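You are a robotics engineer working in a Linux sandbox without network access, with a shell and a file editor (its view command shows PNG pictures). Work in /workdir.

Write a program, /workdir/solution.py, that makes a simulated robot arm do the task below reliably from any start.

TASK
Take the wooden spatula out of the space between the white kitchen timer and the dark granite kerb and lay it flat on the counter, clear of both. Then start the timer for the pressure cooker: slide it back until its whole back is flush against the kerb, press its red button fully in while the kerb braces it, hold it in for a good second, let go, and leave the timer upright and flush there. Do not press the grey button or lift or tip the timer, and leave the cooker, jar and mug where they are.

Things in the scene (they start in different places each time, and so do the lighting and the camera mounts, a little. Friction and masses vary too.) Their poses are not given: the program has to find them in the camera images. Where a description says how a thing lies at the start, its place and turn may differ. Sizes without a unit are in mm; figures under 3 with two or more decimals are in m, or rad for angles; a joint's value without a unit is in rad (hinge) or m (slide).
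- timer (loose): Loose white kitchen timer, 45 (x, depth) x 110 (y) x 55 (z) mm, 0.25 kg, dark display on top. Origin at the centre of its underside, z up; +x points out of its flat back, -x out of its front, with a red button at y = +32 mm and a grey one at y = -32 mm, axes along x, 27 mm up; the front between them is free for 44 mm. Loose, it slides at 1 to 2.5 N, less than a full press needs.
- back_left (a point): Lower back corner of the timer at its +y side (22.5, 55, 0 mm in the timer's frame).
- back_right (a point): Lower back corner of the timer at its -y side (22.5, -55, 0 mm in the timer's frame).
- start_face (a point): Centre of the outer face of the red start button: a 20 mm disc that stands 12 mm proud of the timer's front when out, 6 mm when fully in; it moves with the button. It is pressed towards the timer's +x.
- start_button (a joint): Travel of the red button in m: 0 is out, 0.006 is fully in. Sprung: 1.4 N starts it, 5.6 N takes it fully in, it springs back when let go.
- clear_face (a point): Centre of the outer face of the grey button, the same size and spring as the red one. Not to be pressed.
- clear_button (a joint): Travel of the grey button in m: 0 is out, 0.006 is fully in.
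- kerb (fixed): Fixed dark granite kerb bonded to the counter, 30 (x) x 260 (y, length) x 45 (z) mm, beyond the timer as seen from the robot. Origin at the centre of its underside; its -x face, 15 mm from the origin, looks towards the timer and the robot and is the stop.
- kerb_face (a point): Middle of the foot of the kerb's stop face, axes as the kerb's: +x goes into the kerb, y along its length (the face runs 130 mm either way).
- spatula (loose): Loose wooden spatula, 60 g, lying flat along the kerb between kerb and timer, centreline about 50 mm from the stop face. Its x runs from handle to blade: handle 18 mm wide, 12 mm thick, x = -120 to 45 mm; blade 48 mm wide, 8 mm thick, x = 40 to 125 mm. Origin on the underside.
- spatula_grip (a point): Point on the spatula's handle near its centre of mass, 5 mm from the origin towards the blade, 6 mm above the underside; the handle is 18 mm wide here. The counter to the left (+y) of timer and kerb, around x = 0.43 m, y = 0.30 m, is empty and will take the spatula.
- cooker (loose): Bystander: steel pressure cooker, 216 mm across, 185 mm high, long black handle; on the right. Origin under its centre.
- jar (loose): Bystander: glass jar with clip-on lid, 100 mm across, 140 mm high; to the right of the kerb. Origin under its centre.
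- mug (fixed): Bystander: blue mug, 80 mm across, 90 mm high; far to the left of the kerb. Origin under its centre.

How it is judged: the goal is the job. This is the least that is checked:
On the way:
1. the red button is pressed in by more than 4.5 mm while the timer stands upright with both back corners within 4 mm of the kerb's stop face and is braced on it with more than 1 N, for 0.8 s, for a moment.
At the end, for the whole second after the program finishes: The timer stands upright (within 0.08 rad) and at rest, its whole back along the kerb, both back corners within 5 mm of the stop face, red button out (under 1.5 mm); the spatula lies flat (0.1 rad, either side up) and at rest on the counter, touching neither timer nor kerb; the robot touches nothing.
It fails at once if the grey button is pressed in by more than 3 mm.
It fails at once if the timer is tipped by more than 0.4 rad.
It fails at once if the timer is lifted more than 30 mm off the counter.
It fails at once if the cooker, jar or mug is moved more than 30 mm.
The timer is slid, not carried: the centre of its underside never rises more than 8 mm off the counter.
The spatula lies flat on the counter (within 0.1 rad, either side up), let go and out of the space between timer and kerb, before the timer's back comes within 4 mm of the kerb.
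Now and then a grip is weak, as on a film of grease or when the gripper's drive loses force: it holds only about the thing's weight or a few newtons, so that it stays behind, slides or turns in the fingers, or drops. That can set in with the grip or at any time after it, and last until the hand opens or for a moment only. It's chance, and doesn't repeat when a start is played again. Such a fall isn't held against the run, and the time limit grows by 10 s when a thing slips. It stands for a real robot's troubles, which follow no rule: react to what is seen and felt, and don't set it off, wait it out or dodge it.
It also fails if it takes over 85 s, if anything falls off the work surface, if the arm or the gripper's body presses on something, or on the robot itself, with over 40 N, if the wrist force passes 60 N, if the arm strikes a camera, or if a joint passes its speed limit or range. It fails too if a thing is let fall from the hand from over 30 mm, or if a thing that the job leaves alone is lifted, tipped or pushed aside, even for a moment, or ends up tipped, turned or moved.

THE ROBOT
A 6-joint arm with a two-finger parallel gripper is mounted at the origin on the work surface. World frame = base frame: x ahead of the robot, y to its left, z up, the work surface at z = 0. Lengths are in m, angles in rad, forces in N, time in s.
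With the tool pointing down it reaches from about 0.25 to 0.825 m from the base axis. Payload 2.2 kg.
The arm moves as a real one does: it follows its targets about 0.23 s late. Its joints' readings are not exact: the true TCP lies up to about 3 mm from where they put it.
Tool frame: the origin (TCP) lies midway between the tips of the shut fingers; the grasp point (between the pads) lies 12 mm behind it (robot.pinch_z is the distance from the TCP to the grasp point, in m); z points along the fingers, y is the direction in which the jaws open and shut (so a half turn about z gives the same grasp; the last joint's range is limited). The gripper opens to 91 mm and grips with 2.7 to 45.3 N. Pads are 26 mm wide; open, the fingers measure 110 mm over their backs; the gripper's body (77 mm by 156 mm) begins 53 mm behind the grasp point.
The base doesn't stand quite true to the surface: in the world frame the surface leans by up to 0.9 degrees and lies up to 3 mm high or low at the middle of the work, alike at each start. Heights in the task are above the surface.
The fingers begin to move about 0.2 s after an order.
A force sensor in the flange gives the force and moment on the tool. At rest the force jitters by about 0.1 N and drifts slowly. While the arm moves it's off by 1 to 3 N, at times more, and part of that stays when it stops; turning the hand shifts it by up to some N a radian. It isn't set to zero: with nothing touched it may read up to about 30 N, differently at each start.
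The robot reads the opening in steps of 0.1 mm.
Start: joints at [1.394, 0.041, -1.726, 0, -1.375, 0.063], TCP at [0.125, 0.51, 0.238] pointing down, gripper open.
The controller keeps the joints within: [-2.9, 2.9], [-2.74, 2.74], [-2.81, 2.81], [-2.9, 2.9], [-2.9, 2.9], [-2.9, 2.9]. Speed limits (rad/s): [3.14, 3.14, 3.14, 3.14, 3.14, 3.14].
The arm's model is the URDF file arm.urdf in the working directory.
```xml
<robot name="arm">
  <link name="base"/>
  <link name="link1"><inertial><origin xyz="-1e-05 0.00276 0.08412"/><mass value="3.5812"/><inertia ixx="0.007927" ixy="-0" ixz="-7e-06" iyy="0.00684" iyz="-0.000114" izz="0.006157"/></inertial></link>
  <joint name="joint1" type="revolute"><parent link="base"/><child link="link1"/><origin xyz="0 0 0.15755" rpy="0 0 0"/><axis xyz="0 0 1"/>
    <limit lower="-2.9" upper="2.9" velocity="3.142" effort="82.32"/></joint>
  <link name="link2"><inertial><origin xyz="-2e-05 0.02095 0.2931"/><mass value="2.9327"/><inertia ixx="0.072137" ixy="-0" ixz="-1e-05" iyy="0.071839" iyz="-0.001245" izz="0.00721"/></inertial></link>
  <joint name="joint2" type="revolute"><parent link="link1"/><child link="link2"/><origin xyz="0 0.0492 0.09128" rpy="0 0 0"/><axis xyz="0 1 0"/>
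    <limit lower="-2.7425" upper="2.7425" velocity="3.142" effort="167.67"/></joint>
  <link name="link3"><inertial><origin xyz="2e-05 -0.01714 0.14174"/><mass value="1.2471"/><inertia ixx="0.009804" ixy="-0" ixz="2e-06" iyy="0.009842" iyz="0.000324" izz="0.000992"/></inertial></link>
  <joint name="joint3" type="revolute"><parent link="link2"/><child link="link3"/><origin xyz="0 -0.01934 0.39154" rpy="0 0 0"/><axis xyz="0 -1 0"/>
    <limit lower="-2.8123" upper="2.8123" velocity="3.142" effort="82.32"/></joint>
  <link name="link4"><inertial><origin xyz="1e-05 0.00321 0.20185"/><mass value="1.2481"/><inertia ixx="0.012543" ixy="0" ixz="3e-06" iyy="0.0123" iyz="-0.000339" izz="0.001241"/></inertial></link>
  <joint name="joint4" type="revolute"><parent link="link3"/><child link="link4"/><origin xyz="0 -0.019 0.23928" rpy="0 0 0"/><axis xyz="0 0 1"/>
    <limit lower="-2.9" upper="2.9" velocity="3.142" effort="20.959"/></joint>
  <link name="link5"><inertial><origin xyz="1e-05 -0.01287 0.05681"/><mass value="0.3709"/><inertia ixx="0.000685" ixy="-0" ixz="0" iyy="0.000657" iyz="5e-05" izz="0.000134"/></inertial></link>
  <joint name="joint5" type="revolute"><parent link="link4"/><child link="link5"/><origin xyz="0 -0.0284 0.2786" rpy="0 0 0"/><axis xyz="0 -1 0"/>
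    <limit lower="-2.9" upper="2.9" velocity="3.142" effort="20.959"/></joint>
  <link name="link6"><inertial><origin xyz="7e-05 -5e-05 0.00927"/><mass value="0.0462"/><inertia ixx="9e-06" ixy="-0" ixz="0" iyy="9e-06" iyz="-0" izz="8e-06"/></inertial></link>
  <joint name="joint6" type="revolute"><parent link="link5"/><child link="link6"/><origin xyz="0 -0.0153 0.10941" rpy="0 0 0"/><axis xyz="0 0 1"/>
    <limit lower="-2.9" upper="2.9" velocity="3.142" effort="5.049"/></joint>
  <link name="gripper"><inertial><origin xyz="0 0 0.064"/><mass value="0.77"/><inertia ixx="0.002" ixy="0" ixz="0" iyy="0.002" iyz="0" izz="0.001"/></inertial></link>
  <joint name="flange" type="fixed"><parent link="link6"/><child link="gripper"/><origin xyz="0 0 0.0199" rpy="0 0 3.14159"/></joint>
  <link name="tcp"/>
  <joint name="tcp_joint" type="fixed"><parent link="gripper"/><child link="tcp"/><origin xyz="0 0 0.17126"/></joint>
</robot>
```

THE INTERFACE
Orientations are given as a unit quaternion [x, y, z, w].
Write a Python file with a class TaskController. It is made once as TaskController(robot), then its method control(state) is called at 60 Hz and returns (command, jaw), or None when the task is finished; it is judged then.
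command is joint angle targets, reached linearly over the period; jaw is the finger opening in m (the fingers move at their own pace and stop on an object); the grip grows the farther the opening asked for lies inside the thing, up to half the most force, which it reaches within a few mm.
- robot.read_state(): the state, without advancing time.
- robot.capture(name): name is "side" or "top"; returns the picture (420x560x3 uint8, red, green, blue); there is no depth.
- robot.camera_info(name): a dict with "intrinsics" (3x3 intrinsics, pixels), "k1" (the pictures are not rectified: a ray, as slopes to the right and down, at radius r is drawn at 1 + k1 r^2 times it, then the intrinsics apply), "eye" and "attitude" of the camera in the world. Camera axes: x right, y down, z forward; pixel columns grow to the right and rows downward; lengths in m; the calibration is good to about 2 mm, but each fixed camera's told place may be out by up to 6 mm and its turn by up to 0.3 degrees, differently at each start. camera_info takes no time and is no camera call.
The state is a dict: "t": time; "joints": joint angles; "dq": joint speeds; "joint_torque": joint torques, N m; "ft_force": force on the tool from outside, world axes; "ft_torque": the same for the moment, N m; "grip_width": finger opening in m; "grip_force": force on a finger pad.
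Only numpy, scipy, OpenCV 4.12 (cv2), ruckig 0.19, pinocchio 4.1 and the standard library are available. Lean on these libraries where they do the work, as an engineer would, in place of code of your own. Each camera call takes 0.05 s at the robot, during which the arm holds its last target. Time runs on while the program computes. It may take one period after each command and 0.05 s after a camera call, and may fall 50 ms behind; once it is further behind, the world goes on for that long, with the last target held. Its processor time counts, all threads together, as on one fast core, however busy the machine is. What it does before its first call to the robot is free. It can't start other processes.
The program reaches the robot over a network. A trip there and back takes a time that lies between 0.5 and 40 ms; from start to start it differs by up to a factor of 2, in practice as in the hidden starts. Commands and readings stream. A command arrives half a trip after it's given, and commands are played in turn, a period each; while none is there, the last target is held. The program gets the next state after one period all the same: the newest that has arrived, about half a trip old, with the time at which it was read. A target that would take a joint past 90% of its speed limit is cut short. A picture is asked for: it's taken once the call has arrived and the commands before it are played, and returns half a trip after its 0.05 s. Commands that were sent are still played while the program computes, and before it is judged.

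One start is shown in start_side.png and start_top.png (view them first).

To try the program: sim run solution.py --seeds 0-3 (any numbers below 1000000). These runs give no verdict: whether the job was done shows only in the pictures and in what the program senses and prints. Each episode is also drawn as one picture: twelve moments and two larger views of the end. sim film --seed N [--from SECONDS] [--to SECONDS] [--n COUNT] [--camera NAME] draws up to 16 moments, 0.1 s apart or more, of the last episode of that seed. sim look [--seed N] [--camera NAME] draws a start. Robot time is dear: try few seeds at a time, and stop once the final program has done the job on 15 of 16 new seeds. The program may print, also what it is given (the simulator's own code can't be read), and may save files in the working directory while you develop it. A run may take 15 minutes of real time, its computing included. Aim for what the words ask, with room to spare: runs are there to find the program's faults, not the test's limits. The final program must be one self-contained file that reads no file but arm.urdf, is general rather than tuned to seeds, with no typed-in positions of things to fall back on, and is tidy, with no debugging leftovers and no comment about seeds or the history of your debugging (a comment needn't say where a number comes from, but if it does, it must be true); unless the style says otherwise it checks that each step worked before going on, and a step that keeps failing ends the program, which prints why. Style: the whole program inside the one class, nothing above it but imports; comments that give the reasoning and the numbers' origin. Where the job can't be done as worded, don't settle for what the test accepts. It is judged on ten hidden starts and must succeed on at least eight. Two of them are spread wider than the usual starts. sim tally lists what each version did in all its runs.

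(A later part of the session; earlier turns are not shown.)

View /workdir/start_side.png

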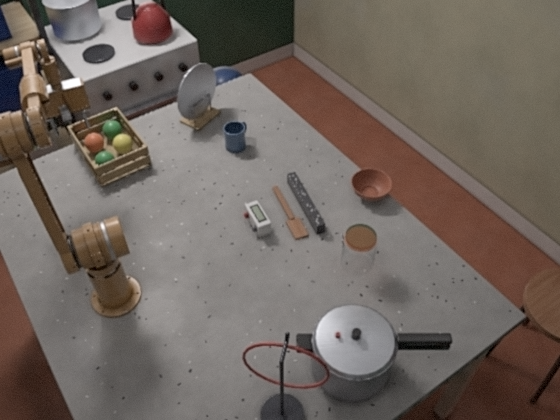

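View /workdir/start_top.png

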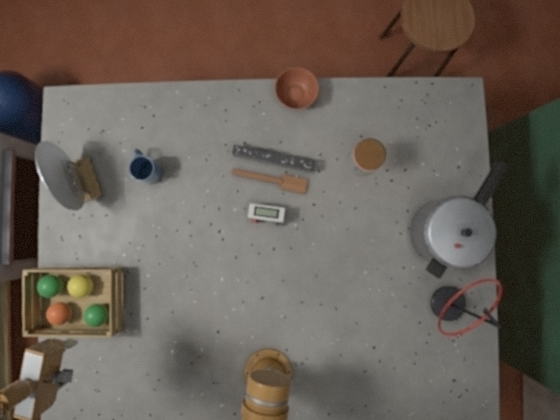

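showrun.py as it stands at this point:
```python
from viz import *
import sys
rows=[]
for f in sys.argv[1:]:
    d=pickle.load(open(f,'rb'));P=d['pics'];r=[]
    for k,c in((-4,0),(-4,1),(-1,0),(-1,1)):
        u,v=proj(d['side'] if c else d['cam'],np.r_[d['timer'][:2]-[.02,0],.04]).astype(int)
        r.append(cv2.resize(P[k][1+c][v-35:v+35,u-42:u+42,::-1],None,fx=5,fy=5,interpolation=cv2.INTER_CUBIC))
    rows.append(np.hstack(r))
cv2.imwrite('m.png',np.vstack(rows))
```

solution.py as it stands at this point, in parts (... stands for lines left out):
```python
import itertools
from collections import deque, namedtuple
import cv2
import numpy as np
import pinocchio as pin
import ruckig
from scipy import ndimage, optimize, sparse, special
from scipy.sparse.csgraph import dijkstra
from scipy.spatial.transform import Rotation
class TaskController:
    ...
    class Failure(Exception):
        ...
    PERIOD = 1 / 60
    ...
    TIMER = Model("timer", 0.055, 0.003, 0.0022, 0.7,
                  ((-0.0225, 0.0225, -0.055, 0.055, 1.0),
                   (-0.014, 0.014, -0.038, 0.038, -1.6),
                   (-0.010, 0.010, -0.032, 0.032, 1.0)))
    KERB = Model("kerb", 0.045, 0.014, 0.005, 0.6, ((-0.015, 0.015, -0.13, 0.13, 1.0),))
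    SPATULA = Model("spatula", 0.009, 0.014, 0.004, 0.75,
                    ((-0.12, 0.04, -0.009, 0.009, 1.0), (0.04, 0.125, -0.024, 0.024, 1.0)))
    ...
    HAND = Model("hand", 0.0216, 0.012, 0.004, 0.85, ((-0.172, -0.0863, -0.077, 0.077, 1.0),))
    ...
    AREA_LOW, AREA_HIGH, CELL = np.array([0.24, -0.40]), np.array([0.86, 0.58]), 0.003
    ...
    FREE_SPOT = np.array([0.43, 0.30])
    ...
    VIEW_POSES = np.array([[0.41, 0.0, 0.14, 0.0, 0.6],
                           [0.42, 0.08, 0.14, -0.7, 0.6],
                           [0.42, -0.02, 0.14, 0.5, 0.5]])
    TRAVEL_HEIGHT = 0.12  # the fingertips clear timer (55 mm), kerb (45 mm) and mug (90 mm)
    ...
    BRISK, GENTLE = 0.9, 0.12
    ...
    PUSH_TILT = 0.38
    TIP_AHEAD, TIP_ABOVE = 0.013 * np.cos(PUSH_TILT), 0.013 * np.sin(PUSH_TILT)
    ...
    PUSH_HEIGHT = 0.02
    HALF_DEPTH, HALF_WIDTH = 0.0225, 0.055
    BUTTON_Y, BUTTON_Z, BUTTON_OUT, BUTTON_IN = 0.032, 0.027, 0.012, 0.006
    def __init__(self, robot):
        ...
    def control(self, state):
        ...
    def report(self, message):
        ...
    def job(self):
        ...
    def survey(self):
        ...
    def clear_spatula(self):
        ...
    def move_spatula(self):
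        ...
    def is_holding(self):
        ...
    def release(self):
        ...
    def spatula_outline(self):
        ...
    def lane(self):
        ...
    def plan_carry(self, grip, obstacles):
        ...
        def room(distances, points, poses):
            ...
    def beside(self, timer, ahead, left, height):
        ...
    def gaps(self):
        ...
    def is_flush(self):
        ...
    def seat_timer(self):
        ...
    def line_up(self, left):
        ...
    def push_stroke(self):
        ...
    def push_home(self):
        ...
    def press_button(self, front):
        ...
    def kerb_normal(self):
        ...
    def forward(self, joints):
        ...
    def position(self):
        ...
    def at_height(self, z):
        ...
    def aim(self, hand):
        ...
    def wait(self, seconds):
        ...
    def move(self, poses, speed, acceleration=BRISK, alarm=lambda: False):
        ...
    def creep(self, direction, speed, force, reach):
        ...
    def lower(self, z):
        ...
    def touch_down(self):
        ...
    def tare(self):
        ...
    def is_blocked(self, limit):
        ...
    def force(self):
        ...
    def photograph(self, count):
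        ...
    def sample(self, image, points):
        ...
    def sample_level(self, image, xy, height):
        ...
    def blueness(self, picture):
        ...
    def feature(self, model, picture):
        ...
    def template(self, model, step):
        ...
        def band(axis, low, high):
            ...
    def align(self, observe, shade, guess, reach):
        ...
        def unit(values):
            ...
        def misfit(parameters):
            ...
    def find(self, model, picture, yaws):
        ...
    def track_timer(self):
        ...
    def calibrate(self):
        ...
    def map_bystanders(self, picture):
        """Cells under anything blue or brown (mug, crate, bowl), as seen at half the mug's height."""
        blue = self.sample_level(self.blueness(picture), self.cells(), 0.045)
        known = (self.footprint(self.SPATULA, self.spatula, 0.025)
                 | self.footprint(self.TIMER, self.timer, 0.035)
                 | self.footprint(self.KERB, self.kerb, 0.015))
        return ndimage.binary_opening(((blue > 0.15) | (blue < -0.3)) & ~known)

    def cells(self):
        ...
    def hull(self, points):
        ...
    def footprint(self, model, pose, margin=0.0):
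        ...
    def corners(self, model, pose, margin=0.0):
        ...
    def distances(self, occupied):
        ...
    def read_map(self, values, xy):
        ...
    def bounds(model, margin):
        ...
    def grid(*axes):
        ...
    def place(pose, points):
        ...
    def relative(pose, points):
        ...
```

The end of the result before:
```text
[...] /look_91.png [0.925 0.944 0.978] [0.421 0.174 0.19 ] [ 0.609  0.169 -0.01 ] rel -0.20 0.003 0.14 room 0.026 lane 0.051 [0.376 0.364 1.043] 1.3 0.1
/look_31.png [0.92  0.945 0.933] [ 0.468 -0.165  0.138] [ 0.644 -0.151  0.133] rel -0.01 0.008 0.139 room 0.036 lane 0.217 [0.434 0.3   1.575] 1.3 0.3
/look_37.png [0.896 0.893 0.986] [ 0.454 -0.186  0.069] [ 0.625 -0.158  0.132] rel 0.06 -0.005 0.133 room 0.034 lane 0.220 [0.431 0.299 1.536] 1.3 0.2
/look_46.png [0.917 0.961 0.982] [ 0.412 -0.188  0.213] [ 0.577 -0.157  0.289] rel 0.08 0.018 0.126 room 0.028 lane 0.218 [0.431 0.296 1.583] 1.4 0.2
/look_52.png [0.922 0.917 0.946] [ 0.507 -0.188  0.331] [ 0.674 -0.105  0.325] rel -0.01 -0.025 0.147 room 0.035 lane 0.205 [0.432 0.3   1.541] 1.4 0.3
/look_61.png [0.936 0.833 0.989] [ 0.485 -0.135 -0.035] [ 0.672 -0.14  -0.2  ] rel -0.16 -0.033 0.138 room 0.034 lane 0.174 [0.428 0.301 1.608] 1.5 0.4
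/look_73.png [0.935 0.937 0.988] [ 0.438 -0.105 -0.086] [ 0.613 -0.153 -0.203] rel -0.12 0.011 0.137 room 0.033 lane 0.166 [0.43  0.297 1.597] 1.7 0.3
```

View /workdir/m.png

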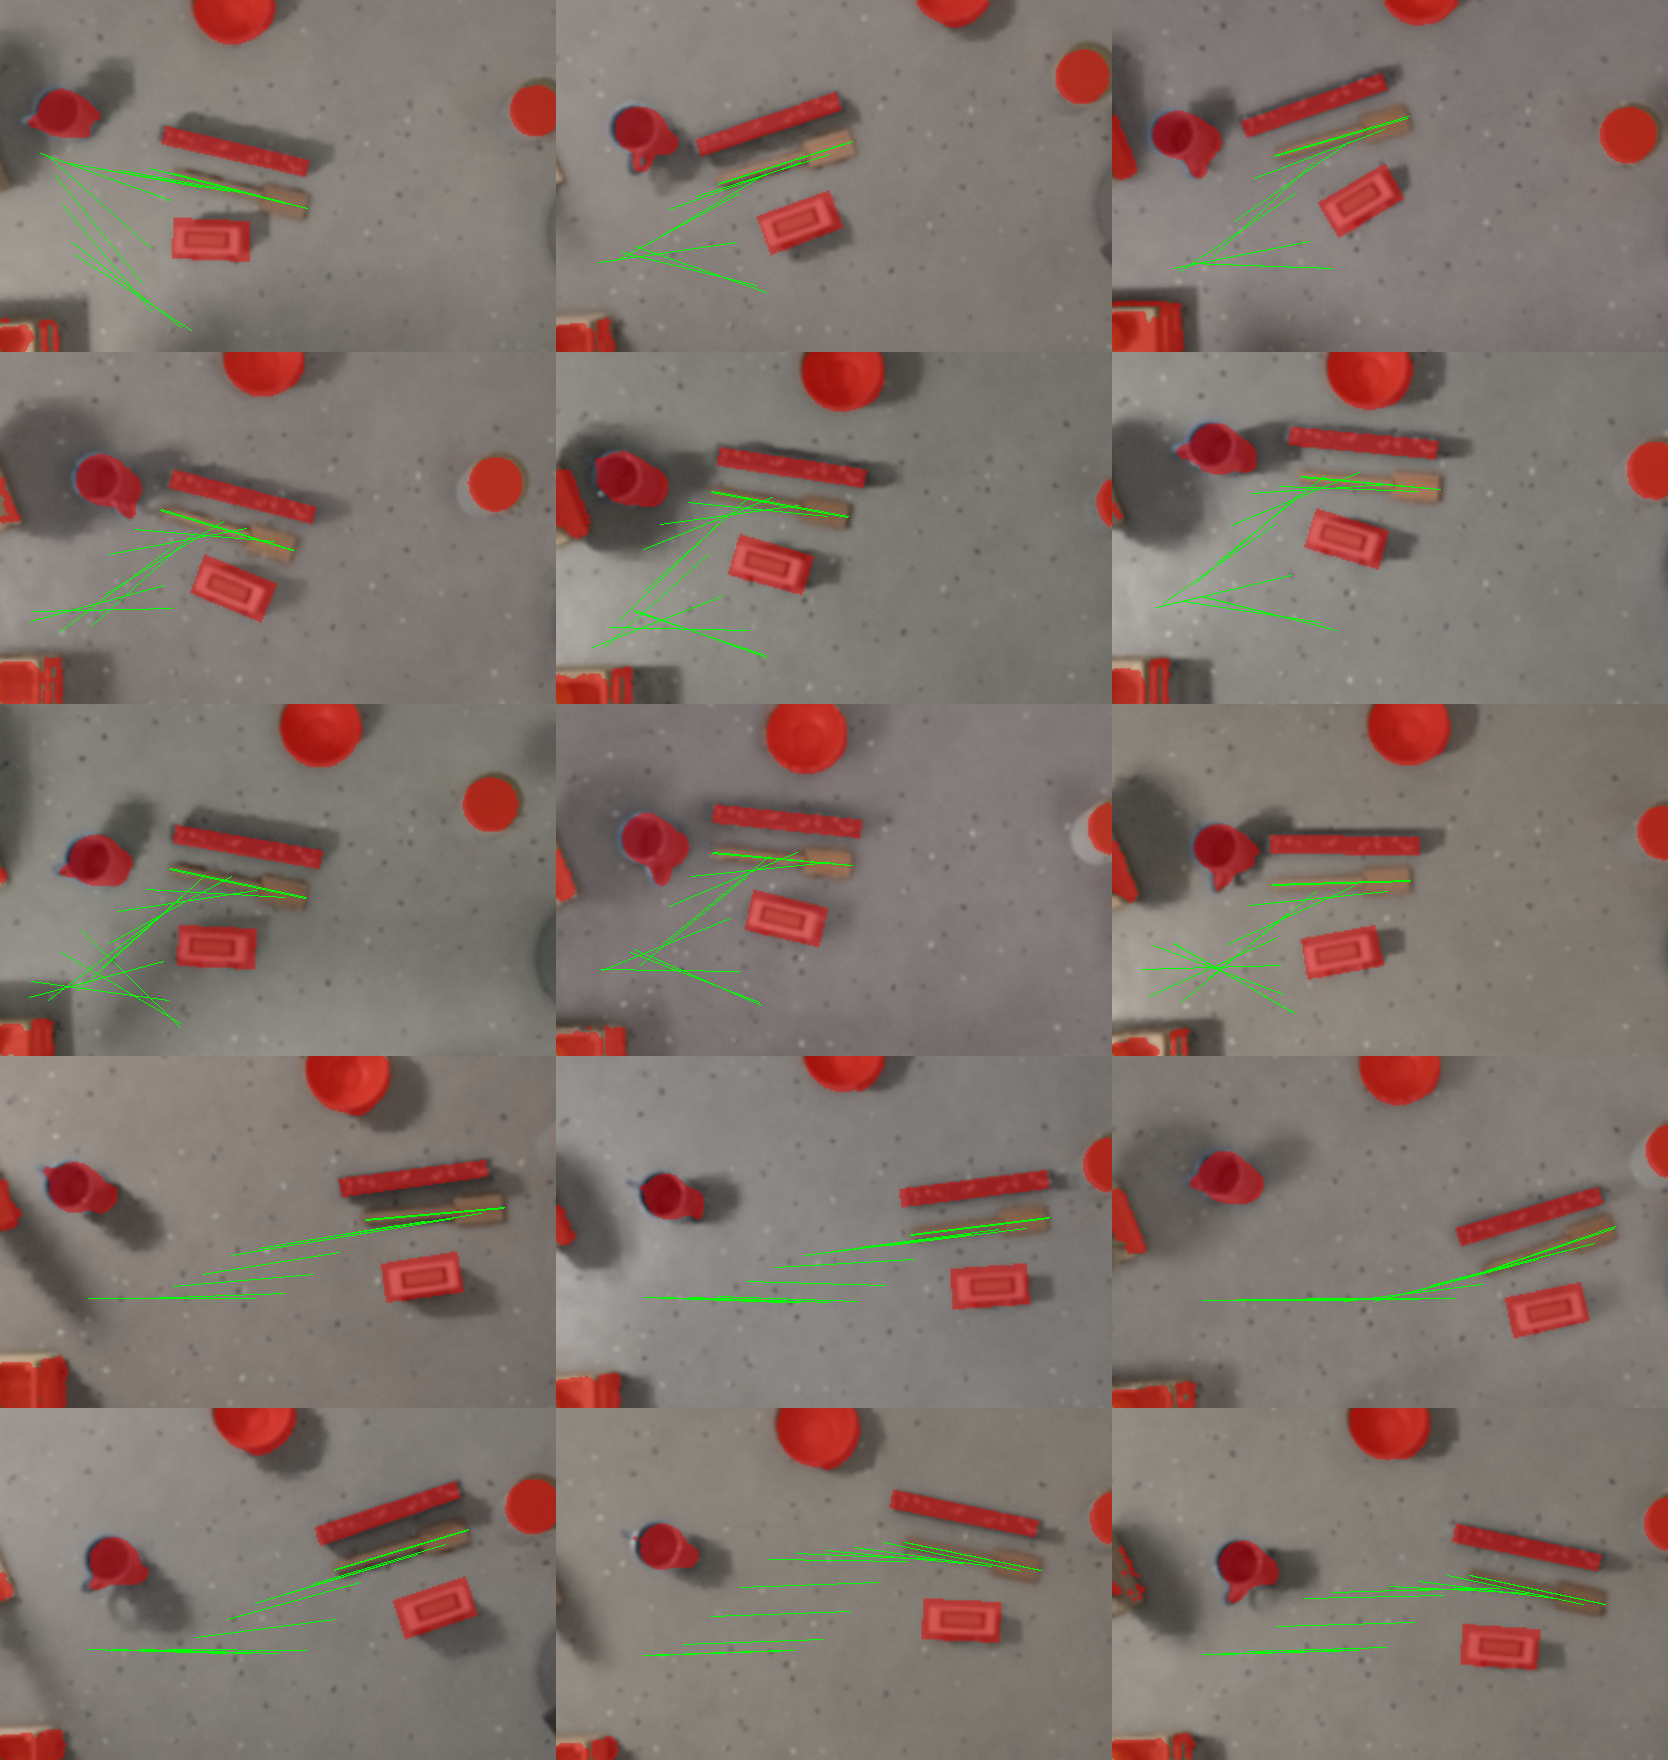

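```bash
cd /workdir; sed -i 's/((blue > 0.15) | (blue < -0.3)) & ~known/(np.abs(blue) > 0.15) \& ~known/' solution.py; grep -n "known)" solution.py
OMP_NUM_THREADS=1 python off.py 17 56 58 67 74 78 91 48 3 8| grep -o 'room.*'
cat solution.py tail.py > dev.py; sim run dev.py --seeds 161,157,129,119
cat dev.py - > dev2.py <<'E'
B2=TaskController
class TaskController(B2):
    n=0;hid=False;drop=0
    def align(s,o,sh,g,reach):
        r=B2.align(s,o,sh,g,reach)
        if reach>0:
            s.n+=1
            if s.n<3: return r[0],0.5
        return r
    def find(s,m,p,y):
        if m is s.TIMER and len(y)==7 and not s.hid:
            s.hid=True; raise s.Failure("x")
        return B2.find(s,m,p,y)
    def control(s,st):
        r=B2.control(s,st)
        if r and s.drop<25 and (s.drop or (s.jaw==0.008 and s.hand[1]>s.spatula[1]+.12)):
            s.drop+=1; return r[0],0.03
        return r
E
sim run dev2.py --seeds 2
```

```text
612:        return ndimage.binary_opening((np.abs(blue) > 0.15) & ~known)
room 0.019 lane 0.050 [0.344 0.345 0.996] 1.3 0.1
room 0.011 lane 0.046 [0.406 0.397 1.593] 1.6 0.2
room 0.015 lane 0.051 [0.363 0.322 1.229] 1.8 0.2
room 0.009 lane 0.054 [0.4   0.301 1.323] 1.8 0.2
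room 0.012 lane 0.050 [0.375 0.348 0.795] 1.8 0.1
room 0.005 lane 0.051 [0.378 0.328 1.157] 1.6 0.1
room 0.026 lane 0.051 [0.376 0.364 1.043] 1.6 0.1
room 0.011 lane 0.047 [0.422 0.324 1.556] 1.6 0.2
room 0.013 lane 0.048 [0.417 0.331 1.462] 1.3 0.2
room 0.018 lane 0.087 [0.427 0.302 1.538] 1.8 0.4
seed 161: ran (83.58 s, 3.04 s of it while the program computed)
  peaks (forces smoothed over 0.04 s; joint_speed as a share of its limit): {'wrist_N': 10.59, 'joint_speed': 0.49}
  printed:
      3.2 s  camera offset [-0. -0.] mm, match 0.98
      3.2 s  timer [ 0.519  0.159 -0.273], kerb [ 0.692  0.152 -0.14 ], spatula [ 0.628  0.165 -1.7  ]
     10.0 s    creep [0.6275 0.1602 0.0013]
     13.5 s  the spatula slipped or caught on something
     17.6 s  spatula at [ 0.623  0.165 -1.687], 0 mm out of the way
     23.4 s    creep [0.6228 0.1604 0.0013]
     27.0 s  the spatula slipped or caught on something
     31.1 s  spatula at [ 0.619  0.166 -1.675], 0 mm out of the way
     37.1 s    creep [0.6189 0.1606 0.0013]
     50.2 s    creep [0.3991 0.3105 0.0018]
     54.6 s  spatula at [ 0.4    0.312 -1.826], 49 mm out of the way
     61.6 s    gaps [87.2 93.3] turn 0.056 along -20 tcp [-33.6  -2.4] match 0.91
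     64.8 s    gaps [46.5 46.4] turn -0.001 along -20 tcp [-33.5  -2.2] match 0.90
     67.8 s    gaps [10.7  8.8] turn -0.017 along -20 tcp [-33.    0.8] match 0.90
     72.0 s    creep [0.6205 0.1416 0.0164]
     73.3 s    gaps [-1.  -0.9] turn 0.001 along -20 tcp [-52.3  -0.3] match 0.91
     73.3 s  timer's back corners [-1.  -0.9] mm from the kerb, -20 mm from its middle
     78.7 s    creep [0.6192 0.1742 0.0233]
     80.2 s  red button held 1.5 s at 9.6 N, 5.8 mm proud of the front
     82.1 s    gaps [-1.2 -0.5] turn 0.006 along -22 tcp [-94.3  32.7] match 0.89
     82.1 s  timer's back corners [-1.2 -0.5] mm from the kerb, -22 mm from its middle
     82.1 s  done: the timer is started and stands flush against the kerb
    data/r_691651.pkl
seed 157: ran (57.23 s, 2.26 s of it while the program computed)
  peaks (forces smoothed over 0.04 s; joint_speed as a share of its limit): {'wrist_N': 12.22, 'joint_speed': 0.47}
  printed:
      3.2 s  camera offset [-3. -5.] mm, match 0.98
      3.2 s  timer [ 0.458  0.167 -0.078], kerb [ 0.631  0.109 -0.192], spatula [ 0.572  0.13  -1.806]
     10.5 s    creep [0.5706 0.1252 0.0017]
     24.5 s    creep [0.3807 0.3351 0.0017]
     28.8 s  spatula at [ 0.386  0.337 -2.123], 44 mm out of the way
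     35.7 s    gaps [101.9  94.2] turn -0.070 along 24 tcp [-35.1   3.3] match 0.76
     38.9 s    gaps [55.3 49.8] turn -0.050 along 26 tcp [-35.    0.4] match 0.75
     42.2 s    gaps [10.8  9.6] turn -0.011 along 22 tcp [-35.    2.1] match 0.80
     45.8 s    creep [0.5653 0.1443 0.0166]
     47.0 s    gaps [-0.6 -1.3] turn -0.006 along 23 tcp [-54.3  -0.7] match 0.77
     47.0 s  timer's back corners [-0.6 -1.3] mm from the kerb, 23 mm from its middle
     52.4 s    creep [0.5655 0.1779 0.0236]
     53.9 s  red button held 1.5 s at 10.5 N, 6.2 mm proud of the front
     55.8 s    gaps [-0.5 -1.1] turn -0.006 along 23 tcp [-94.2  32.1] match 0.77
     55.8 s  timer's back corners [-0.5 -1.1] mm from the kerb, 23 mm from its middle
     55.8 s  done: the timer is started and stands flush against the kerb
    data/r_630857.pkl
seed 129: ran (52.7 s, 1.77 s of it while the program computed)
  peaks (forces smoothed over 0.04 s; joint_speed as a share of its limit): {'wrist_N': 12.56, 'joint_speed': 0.75}
  printed:
      3.2 s  camera offset [-5.6  0.9] mm, match 0.98
      3.2 s  timer [ 0.435 -0.178  0.169], kerb [ 0.601 -0.154  0.245], spatula [ 0.542 -0.184 -1.283]
     10.0 s    creep [ 0.5439 -0.1884  0.003 ]
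     20.3 s    creep [0.434  0.3015 0.0016]
     24.8 s  spatula at [ 0.432  0.303 -1.59 ], 227 mm out of the way
     31.9 s    gaps [82.1 84.6] turn 0.022 along 15 tcp [-35.8  -1.5] match 0.94
     35.0 s    gaps [38.2 36.4] turn -0.017 along 16 tcp [-35.8  -1.1] match 0.94
     37.8 s    gaps [9.  7.4] turn -0.014 along 16 tcp [-35.4   1. ] match 0.91
     41.0 s    creep [ 0.5272 -0.1562  0.0179]
     42.3 s    gaps [-0.6  0.1] turn 0.006 along 16 tcp [-54.3  -1.5] match 0.92
     42.3 s  timer's back corners [-0.6  0.1] mm from the kerb, 16 mm from its middle
     47.8 s    creep [ 0.5141 -0.1259  0.0249]
     49.3 s  red button held 1.5 s at 10.6 N, 5.4 mm proud of the front
     51.2 s    gaps [-0.5  0.2] turn 0.006 along 16 tcp [-94.3  32.5] match 0.91
     51.2 s  timer's back corners [-0.5  0.2] mm from the kerb, 16 mm from its middle
     51.2 s  done: the timer is started and stands flush against the kerb
    data/r_601043.pkl
seed 119: ran (54.08 s, 1.83 s of it while the program computed)
  peaks (forces smoothed over 0.04 s; joint_speed as a share of its limit): {'wrist_N': 11.13, 'joint_speed': 0.48}
  printed:
      3.2 s  camera offset [-1.3  6. ] mm, match 0.98
      3.2 s  timer [ 0.547  0.078 -0.455], kerb [ 0.715  0.066 -0.197], spatula [ 0.66   0.111 -1.751]
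     10.2 s    creep [0.6587 0.1059 0.0013]
     20.4 s    creep [0.4283 0.2957 0.0016]
     24.9 s  spatula at [ 0.427  0.299 -1.586], 54 mm out of the way
     32.2 s    gaps [80.  93.4] turn 0.122 along -32 tcp [-33.3  -3.9] match 0.81
     35.5 s    gaps [41.6 43.9] turn 0.022 along -32 tcp [-33.4  -4.2] match 0.81
     38.4 s    gaps [10.5 10.5] turn 0.000 along -28 tcp [-33.3  -0.9] match 0.81
     42.4 s    creep [0.6419 0.0526 0.0162]
     43.7 s    gaps [-1.7 -1.3] turn 0.004 along -29 tcp [-52.5   1. ] match 0.87
     43.7 s  timer's back corners [-1.7 -1.3] mm from the kerb, -29 mm from its middle
     49.2 s    creep [0.6426 0.0837 0.0232]
     50.7 s  red button held 1.5 s at 10.1 N, 5.4 mm proud of the front
     52.6 s    gaps [-1.9 -0.9] turn 0.008 along -30 tcp [-94.3  32.3] match 0.84
     52.6 s  timer's back corners [-1.9 -0.9] mm from the kerb, -30 mm from its middle
     52.6 s  done: the timer is started and stands flush against the kerb
    data/r_714736.pkl
seed 119 drawn, picture: /workdir/pics/film_16_119.png
seed 129 drawn, picture: /workdir/pics/film_16_129.png
seed 157 drawn, picture: /workdir/pics/film_16_157.png
seed 161 drawn, picture: /workdir/pics/film_16_161.png
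4 run
seed 2: ran (74.12 s, 2.33 s of it while the program computed)
  peaks (forces smoothed over 0.04 s; joint_speed as a share of its limit): {'wrist_N': 17.1, 'joint_speed': 0.9}
  printed:
      3.2 s  camera offset [4.1 1.6] mm, match 0.50
      5.0 s  camera offset [4.2 0.3] mm, match 0.50
      7.1 s  camera offset [4.  1.4] mm, match 0.97
      7.1 s  timer [ 0.496  0.042 -0.47 ], kerb [ 0.659 -0.011 -0.238], spatula [ 0.597  0.01  -1.852]
     13.5 s    creep [0.5951 0.0055 0.002 ]
     17.8 s  the spatula slipped or caught on something
     19.0 s    creep [0.6092 0.135  0.0133]
     23.4 s  spatula at [ 0.597  0.138 -1.62 ], 0 mm out of the way
     29.2 s    creep [0.5971 0.1325 0.0015]
     38.7 s    creep [0.4266 0.3025 0.0017]
     43.2 s  spatula at [ 0.426  0.305 -1.531], 83 mm out of the way
     52.0 s    gaps [82.6 95.6] turn 0.119 along 5 tcp [-70.   -4.1] match 0.91
     56.2 s    gaps [42.1 44.9] turn 0.025 along 2 tcp [-35.3  -3.3] match 0.92
     59.1 s    gaps [9.  8.4] turn -0.005 along 1 tcp [-35.1  -1. ] match 0.91
     62.6 s    creep [0.5913 0.0072 0.0164]
     63.8 s    gaps [-1.9 -1.4] turn 0.005 along 0 tcp [-54.3   0.7] match 0.90
     63.8 s  timer's back corners [-1.9 -1.4] mm from the kerb, 0 mm from its middle
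     69.3 s    creep [0.593  0.0386 0.0234]
     70.8 s  red button held 1.5 s at 10.1 N, 5.7 mm proud of the front
     72.6 s    gaps [-1.9 -1.3] turn 0.006 along -1 tcp [-94.3  33.1] match 0.90
     72.6 s  timer's back corners [-1.9 -1.3] mm from the kerb, -1 mm from its middle
     72.6 s  done: the timer is started and stands flush against the kerb
    data/r_659408.pkl
seed 2 drawn, picture: /workdir/pics/film_17_2.png
1 run
```

```bash
cd /workdir; python -c "
import pickle,numpy as np
np.set_printoptions(suppress=True,precision=1,linewidth=150,threshold=100000)
L=pickle.load(open('data/r_691651.pkl','rb'))['log']
print(L[(L[:,0]>10)&(L[:,0]<14.5)][::8]);print(L[(L[:,0]>23.5)&(L[:,0]<27.5)][::10]);print(L[(L[:,0]>37.3)&(L[:,0]<51)][::20])
L=pickle.load(open('data/r_659408.pkl','rb'))['log']
print(L[(L[:,0]>17.3)&(L[:,0]<21)][::6])
from solution import TaskController as T
class R:
    def camera_info(s,n): return {}
    def read_state(s): return dict(joints=[1.394, 0.041, -1.726, 0, -1.375, 0.063],t=0)
c=T(R())
def mv(p,v):
    Q=[c.joints]+[c.joints.copy() for _ in c.move(p,v)];Q=np.array(Q);print(p,(abs(np.diff(Q,axis=0)).max(0)*60/3.14*100),Q[-1]*57.3)
for v in c.VIEW_POSES: mv(v,.4)
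mv([.6,0,.09,1.3,0],.35);mv([.38,.33,.12,1.,0],.35);mv(c.VIEW_POSES[0],.4);mv([.376,-.188,.078,.17,.38],.25);mv(c.VIEW_POSES[0],.1);mv([.35,.1,.078,-.55,.38],.25);mv([.35,.1,.015,-.55,.38],.09);mv(c.VIEW_POSES[0],.1);mv([.34,0,.015,0,.38],.25)
"; python showrun.py data/r_630857.pkl data/r_714736.pkl data/r_601043.pkl
```

View /workdir/m.png

```text
[[ 10.  627.4 160.2   1.6 627.4 160.2   1.3  -1.4   0.4   5.1  46.    2.6]
 [ 10.1 627.4 160.2   3.3 627.5 160.2   1.2  -1.9   0.3   6.6  46.    3.2]
 [ 10.3 627.4 160.2   3.3 627.4 160.2   1.2  -1.9   0.6   6.7  46.    3.2]
 [ 10.4 627.4 160.2   3.3 627.5 160.2   1.3  -1.4   0.4   6.5  45.2   3.3]
 [ 10.5 627.4 160.2   3.3 627.5 160.2   1.3  -1.1   0.8   6.1  33.2   2.9]
 [ 10.7 627.4 160.2   3.3 627.5 160.1   1.2  -0.8   0.7   5.8  18.5   3.2]
 [ 10.8 627.4 160.2   3.3 627.5 160.2   1.2  -1.2   0.5   5.9  17.8  23.1]
 [ 10.9 627.4 160.2   3.3 627.5 160.2   1.3  -0.2   0.6   5.4  18.    5.8]
 [ 11.1 627.4 160.2   3.5 627.5 160.2   1.3  -0.5   0.6   5.4  18.    2.8]
 [ 11.2 627.4 160.2   5.3 627.5 160.1   1.3  -0.4   0.5   5.4  18.    2.8]
 [ 11.3 627.4 160.2   9.2 627.5 160.2   1.3  -0.4   0.6   5.5  18.    2.8]
 [ 11.5 627.4 160.2  15.3 627.1 160.    1.6  -0.3   0.7   0.   18.5   0.1]
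 [ 11.6 627.4 160.2  23.5 625.8 159.7   6.3  -0.1   0.6  -1.   18.    0.4]
 [ 11.7 627.4 160.2  33.6 624.9 159.3  13.6   0.6   0.6  -1.   13.5   0. ]
 [ 11.9 627.4 160.2  44.2 624.  159.1  22.1  -0.7   0.7  -0.7   8.3   0. ]
 [ 12.  627.4 160.2  54.9 625.8 159.7  34.   -0.5  -0.1  -0.5   8.    0. ]
 [ 12.1 627.4 160.2  65.6 626.9 160.   45.5  -0.3   0.3  -0.3   8.    0. ]
 [ 12.3 627.4 160.2  76.2 627.2 160.1  56.4   0.6   1.   -0.1   8.    0. ]
 [ 12.4 627.4 160.2  86.9 627.4 160.1  67.2  -0.2   0.3   0.    8.    0. ]
 [ 12.5 627.4 160.2  97.3 627.4 160.2  77.9  -0.5  -0.4  -0.9   8.    0. ]
 [ 12.7 627.4 160.2 106.  627.5 160.1  88.5   0.2   0.4  -0.7   8.    0. ]
 [ 12.8 627.4 160.2 112.7 627.6 160.2  98.5   0.4  -0.1  -0.3   8.    0. ]
 [ 12.9 627.4 160.2 117.2 627.6 160.2 106.7  -0.1   0.1  -0.7   8.    0. ]
 [ 13.1 627.4 160.2 119.5 627.5 160.2 112.9   0.2   0.1  -0.8   8.    0. ]
 [ 13.2 627.4 160.2 120.  627.5 160.2 116.9  -0.1   0.   -0.5   8.    0. ]
 [ 13.3 627.4 160.2 120.  627.5 160.2 119.    0.    0.2  -0.3   8.    0. ]
 [ 13.5 627.4 160.2 120.  627.4 160.2 119.6   0.1   0.3  -0.4   8.    0. ]
 [ 13.6 627.4 160.1 119.7 627.4 160.2 119.8   0.2   0.1  -0.1   8.    0. ]
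 [ 13.7 627.4 160.1 119.7 627.4 160.1 119.8   0.1   0.   -0.4   8.    0. ]
 [ 13.9 627.4 160.1 119.7 627.4 160.2 119.8   0.2  -0.1  -0.2   8.    0. ]
 [ 14.  627.4 160.1 119.7 627.4 160.1 119.8   0.3  -0.   -0.2  14.    0. ]
 [ 14.1 627.4 160.1 119.7 627.4 160.1 119.8   0.2  -0.2  -0.2  28.2   0. ]
 [ 14.3 627.4 160.1 119.7 627.4 160.2 119.8   0.3  -0.1  -0.1  33.7   0. ]
 [ 14.4 627.4 160.1 120.3 627.4 160.1 119.8   0.2  -0.1  -0.3  34.    0. ]]
[[ 23.5 622.8 160.4   2.1 622.8 160.4   1.3  -1.4  -0.1   5.   46.    2.5]
 [ 23.7 622.8 160.4   3.3 622.8 160.4   1.3  -1.4   0.2   5.8  46.    2.7]
 [ 23.9 622.8 160.4   3.3 622.8 160.4   1.3  -1.4   0.1   5.8  46.    2.7]
 [ 24.  622.8 160.4   3.3 622.8 160.4   1.3  -1.1   0.5   5.6  33.2   2.5]
 [ 24.2 622.8 160.4   3.3 622.8 160.4   1.3  -0.8   0.2   5.5  17.8  23.2]
 [ 24.4 622.8 160.4   3.3 622.8 160.4   1.3  -1.    0.4   5.5  17.8  23.2]
 [ 24.5 622.8 160.4   3.4 622.8 160.4   1.3   0.1   0.2   4.9  18.    2.7]
 [ 24.7 622.8 160.4   5.3 622.5 160.3   1.4   0.3  -0.1   0.4  18.    0.3]
 [ 24.9 622.8 160.4  10.5 622.1 160.2   3.   -0.3  -0.1  -0.2  18.    1.6]
 [ 25.  622.8 160.4  19.1 621.6 160.    7.    0.    0.2  -0.6  18.    1.9]
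 [ 25.2 622.8 160.4  30.9 620.5 159.7  13.5   0.1   0.6   0.3  12.8   0. ]
 [ 25.4 622.8 160.4  44.2 619.8 159.5  23.2  -0.2  -0.6  -1.2   8.1   0. ]
 [ 25.5 622.8 160.4  57.6 621.8 160.1  37.4   0.1  -0.2  -0.3   8.    0. ]
 [ 25.7 622.8 160.4  70.9 622.5 160.3  51.1  -0.4   0.3  -0.4   8.    0. ]
 [ 25.9 622.8 160.4  84.2 622.7 160.4  64.6   0.2   0.4  -0.8   8.    0. ]
 [ 26.  622.8 160.4  97.3 622.8 160.4  77.9   0.3   0.2  -0.8   8.    0. ]
 [ 26.2 622.8 160.4 107.9 622.9 160.4  91.1   0.1   0.6   0.4   8.    0. ]
 [ 26.4 622.8 160.4 115.2 622.9 160.4 102.8   0.6   0.4  -0.    8.    0. ]
 [ 26.5 622.8 160.4 119.1 622.9 160.5 111.5   0.2   0.3  -0.3   8.    0. ]
 [ 26.7 622.8 160.4 120.  622.8 160.4 117.    0.1   0.1  -0.1   8.    0. ]
 [ 26.9 622.8 160.4 120.  622.8 160.5 119.2  -0.2  -0.1  -0.1   8.    0. ]
 [ 27.  622.7 160.4 119.7 622.7 160.4 119.8  -0.1   0.2   0.1   8.    0. ]
 [ 27.2 622.7 160.4 119.7 622.7 160.4 119.8  -0.2   0.2   0.1   8.    0. ]
 [ 27.4 622.7 160.4 119.7 622.7 160.4 119.8  -0.1   0.1  -0.    8.    0. ]]
[[ 37.3 618.9 160.6   3.3 618.9 160.6   1.3  -1.5  -0.3   5.9  46.    2.8]
 [ 37.6 618.9 160.6   3.3 619.  160.6   1.3  -1.1  -0.    5.7  33.2   2.6]
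 [ 38.  618.9 160.6   3.3 619.  160.6   1.3  -1.   -0.2   5.5  17.8  23.1]
 [ 38.3 618.9 160.6   5.3 618.9 160.6   1.3  -1.1  -0.2   5.5  17.8  23.1]
 [ 38.6 618.9 160.6  19.1 617.6 160.2   3.3  -0.1  -0.6  -1.4  17.8  22.6]
 [ 39.  618.9 160.6  44.3 615.4 159.5  22.1  -0.6   0.3  -0.5  17.8  22.6]
 [ 39.3 618.9 160.6  70.9 618.6 160.5  51.    0.5  -0.4  -1.1  17.8  22.6]
 [ 39.6 618.9 160.6  97.3 618.9 160.6  77.9  -0.2  -0.6  -1.   17.8  22.6]
 [ 40.  618.9 160.6 115.2 619.  160.6 102.8   0.3   0.7  -1.1  17.8  22.6]
 [ 40.3 618.9 160.6 120.  619.  160.6 117.   -0.2  -0.3  -0.5  17.8  22.6]
 [ 40.6 618.9 160.6 120.  618.9 160.6 119.7   0.1   0.1  -0.   17.8  22.6]
 [ 41.  617.7 165.4 120.  618.8 161.2 120.   -0.1  -0.5  -0.6  17.8  22.6]
 [ 41.3 613.6 177.9 120.  616.8 168.6 120.   -0.   -0.5  -0.1  17.8  22.6]
 [ 41.6 608.6 197.2 120.  612.9 183.  121.1  -0.1  -0.2  -0.1  17.8  22.6]
 [ 42.  602.3 222.1 120.  606.4 203.5 121.1  -0.5  -0.2   0.1  17.8  22.6]
 [ 42.3 595.9 250.7 120.  600.5 229.9 122.1  -1.6  -0.7   0.3  17.8  22.6]
 [ 42.6 582.7 261.4 120.  593.4 254.8 121.   -2.1  -0.3  -1.   17.8  22.6]
 [ 43.  564.6 270.8 120.  580.5 264.7 121.8  -2.7  -1.4   0.2  17.8  22.6]
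 [ 43.3 535.  297.7 120.  559.1 278.  121.4  -3.9  -0.1   0.6  17.8  22.6]
 [ 43.6 506.5 332.  120.  527.9 308.2 120.4  -2.9  -0.3  -0.3  17.8  22.6]
 [ 44.  474.  358.7 120.  498.3 339.4 120.2  -2.3  -1.5   0.   17.8  22.6]
 [ 44.3 454.6 376.  120.  468.  365.  120.3  -3.    0.1  -0.5  17.8  22.6]
 [ 44.6 440.5 375.9 120.  450.9 377.5 120.3  -2.9  -0.9  -0.2  17.8  22.6]
 [ 45.  426.1 362.3 120.  436.1 373.6 120.3  -1.6  -0.5  -0.4  17.8  22.6]
 [ 45.3 418.1 342.6 120.  421.9 359.9 120.4  -1.8  -0.5   0.2  17.8  22.6]
 [ 45.6 410.9 326.  120.  414.1 341.2 120.5   0.4  -0.4   0.6  17.8  22.6]
 [ 46.  403.5 315.6 120.  407.  325.9 120.4  -0.1   0.4  -0.6  17.8  22.6]
 [ 46.3 399.3 311.  120.  401.9 314.6 120.1   0.3  -0.4   0.5  17.8  22.6]
 [ 46.6 398.9 310.6 120.  399.2 310.9 120.    0.8  -0.2  -0.1  17.8  22.6]
 [ 47.  398.9 310.6 106.8 399.1 310.7 119.6  -0.2   0.1   0.   17.8  22.6]
 [ 47.3 398.9 310.6  76.8 399.3 310.8  99.7   0.3  -0.3  -0.3  17.8  22.6]
 [ 47.6 398.9 310.6  46.8 399.  310.6  68.8   0.   -0.2   0.1  17.8  22.6]
 [ 48.  398.9 310.6  16.9 399.  310.6  38.8  -0.5   0.4   0.2  17.8  22.6]
 [ 48.3 398.9 310.6  10.3 398.6 310.3  13.5  -0.3   0.4   0.   17.8  22.6]
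 [ 48.6 398.9 310.6   9.6 399.2 310.5  10.7   0.   -0.2  -0.1  17.8  22.6]
 [ 49.  398.9 310.6   7.6 399.1 310.5   9.1   0.2  -0.   -0.1  17.8  22.6]
 [ 49.3 398.9 310.6   5.6 399.1 310.4   7.1  -0.2  -0.    0.1  17.8  22.6]
 [ 49.6 398.9 310.6   3.6 399.1 310.4   5.1   0.1  -0.6   0.4  17.8  22.6]
 [ 50.  398.9 310.6   1.6 399.1 310.4   3.1  -0.4  -0.5   0.1  17.8  22.6]
 [ 50.3 398.9 310.6   1.8 399.1 310.5   1.8  -1.6  -1.2   8.1  17.8  23.8]
 [ 50.6 398.9 310.6   1.8 400.  310.6   1.8   5.1  -1.4   5.5  32.8   3.5]
 [ 51.  398.9 310.6   3.1 399.9 310.7   1.8   4.5  -0.3   5.2  34.    2.2]]
[[ 17.3 611.7 122.2  22.  613.2 100.1  22.    0.5   0.3   0.8  17.8  22.6]
 [ 17.4 609.2 128.9  22.  613.2 109.8  21.9   0.2   0.6   0.1  17.8  22.6]
 [ 17.5 606.2 135.   22.  612.  118.3  21.9   0.5  -0.1  -0.4  17.8  22.6]
 [ 17.6 602.7 140.1  22.  610.5 125.7  21.9   1.2  -0.2   0.9  17.8  22.6]
 [ 17.7 598.8 144.9  22.  609.1 132.5  22.    0.3  -0.3   0.1  20.9   0. ]
 [ 17.8 608.6 134.6  21.9 607.6 138.6  22.5   0.7   0.2   0.6  28.4   0. ]
 [ 17.9 608.6 134.6  21.9 606.7 140.7  22.7   0.4   0.1   0.5  29.8   0. ]
 [ 18.  608.6 134.6  21.3 606.9 140.   22.7   0.1  -0.    0.4  30.    0. ]
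 [ 18.1 608.6 134.6  16.9 607.2 138.2  22.5   0.4   0.6   0.3  28.2   0. ]
 [ 18.2 608.6 134.6  12.  607.1 136.5  21.2   0.6   0.2   0.6  18.8   0. ]
 [ 18.3 608.6 134.6  11.  607.  135.4  18.2   0.3   0.6   0.6   9.9   0. ]
 [ 18.4 608.6 134.6  11.  608.1 135.1  14.8   0.3   0.    0.1   8.2   0. ]
 [ 18.5 608.6 134.6  11.  608.6 135.   13.4  -2.    1.1   8.7   8.    4.6]
 [ 18.6 608.6 134.6  11.  608.6 135.   13.4  -3.    0.6  11.    8.    5.4]
 [ 18.7 608.6 134.6  10.7 608.9 135.   13.4   0.1  -1.    0.3   8.    5.4]
 [ 18.8 608.6 134.6  10.1 608.9 135.   13.4   0.   -1.    0.4   8.    5.4]
 [ 18.9 608.6 134.6   9.5 609.1 135.   13.4  -0.1  -1.1   0.3   8.    5.4]
 [ 19.  608.6 134.6  13.3 609.2 135.   13.3  -1.3  -1.1   4.7   8.    7.9]
 [ 19.1 608.6 134.6  13.3 609.2 135.1  13.4  -1.5  -1.1   6.2   8.    8.3]
 [ 19.2 608.6 134.6  13.3 609.4 135.1  13.3   0.2  -1.1   4.7   8.8   6.2]
 [ 19.3 608.6 134.6  13.3 610.  135.1  13.4   4.8   0.   -3.5  17.4   3.5]
 [ 19.4 608.6 134.6  13.3 610.  135.   13.4   5.   -0.1  -3.3  28.2   3.7]
 [ 19.5 608.6 134.6  13.3 610.  134.9  13.4   5.    0.1  -3.   33.3   3.8]
 [ 19.6 608.6 134.6  13.4 610.  135.   13.4   4.8   0.1  -3.   33.9   3.8]
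 [ 19.7 608.6 134.6  14.4 610.  135.   13.4   5.   -0.1  -3.   34.    3.8]
 [ 19.8 608.6 134.6  16.5 610.  135.   13.4   4.8   0.   -3.   34.    3.8]
 [ 19.9 608.6 134.6  19.4 610.  134.9  13.4   4.9   0.   -3.   34.    3.8]
 [ 20.  608.6 134.6  22.3 609.9 135.   13.4   4.5  -0.1  -4.5  34.    2.3]
 [ 20.1 608.6 134.6  24.3 608.3 134.5  14.3   2.7  -0.4 -10.9  34.    0. ]
 [ 20.2 608.6 134.6  25.2 607.7 134.4  17.3   2.8   0.1 -11.1  34.    0. ]
 [ 20.3 608.6 134.6  25.3 607.5 134.3  20.5   2.8  -0.6 -10.9  34.    0. ]
 [ 20.4 608.6 134.6  26.4 607.5 134.3  22.6   2.7  -0.5 -11.1  34.    0. ]
 [ 20.5 608.6 134.6  33.5 608.3 134.6  24.3   2.8  -0.2 -11.   34.    0. ]
 [ 20.6 608.6 134.6  49.5 608.3 134.5  26.2   3.   -0.1 -11.5  34.    0. ]
 [ 20.7 608.6 134.6  71.8 607.9 134.4  31.9   3.3   0.5 -11.9  34.    0. ]
 [ 20.8 608.6 134.6  94.3 607.9 134.4  44.8   2.5   0.2 -11.4  34.    0. ]
 [ 20.9 608.6 134.6 110.9 608.6 134.6  63.9   2.4  -1.1 -10.6  34.    0. ]]
[0.4 0.  0.1 0.  0.6] [30.7 26.  26.7  3.8 20.9 10.1] [   7.8  -40.7 -149.    -7.2  -37.8   12.1]
[ 0.4  0.1  0.1 -0.7  0.6] [32.5 29.  16.6 46.8 25.6 95.3] [  36.9  -17.4 -137.4  -40.2  -58.5   98.2]
[ 0.4 -0.   0.1  0.5  0.5] [ 42.4  24.1  13.   73.2  25.5 134.3] [ -11.4  -26.5 -136.7   23.9  -49.7  -52.5]
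[0.6, 0, 0.09, 1.3, 0] [10.1 33.8 27.9 18.1 10.7 12.6] [  3.1  19.9 -96.   -0.  -64.1 -71.4]
[0.38, 0.33, 0.12, 1.0, 0] [21.9 12.4 13.3  0.   1.6 30.1] [  44.7    4.8 -110.2   -0.   -65.1  -12.6]
[0.4 0.  0.1 0.  0.6] [19.4 26.1 23.4  8.5 14.6 14.1] [   7.8  -40.7 -149.    -7.2  -37.8   12.1]
[0.376, -0.188, 0.078, 0.17, 0.38] [32.1 20.  11.  30.9  6.5 56.6] [ -32.7  -15.9 -135.4   20.4  -46.   -54.9]
[0.4 0.  0.1 0.  0.6] [13.4  8.1  4.7 14.7  2.6 24.8] [   7.8  -40.7 -149.    -7.2  -37.8   12.1]
[0.35, 0.1, 0.078, -0.55, 0.38] [26.1 16.   6.7 29.2 13.8 62.8] [  37.3  -23.2 -144.3  -25.5  -53.5   83.2]
[0.35, 0.1, 0.015, -0.55, 0.38] [0.3 7.7 2.5 4.6 8.3 6.2] [  37.   -14.4 -147.   -30.2  -43.3   90. ]
[0.4 0.  0.1 0.  0.6] [10.5  8.2  2.7 15.3  2.3 27.8] [   7.8  -40.7 -149.    -7.2  -37.8   12.1]
[0.34, 0, 0.015, 0, 0.38] [ 0.4 11.1  6.8  1.6  5.3  0.1] [   8.2  -31.3 -155.7   -5.4  -34.1   12.1]
```

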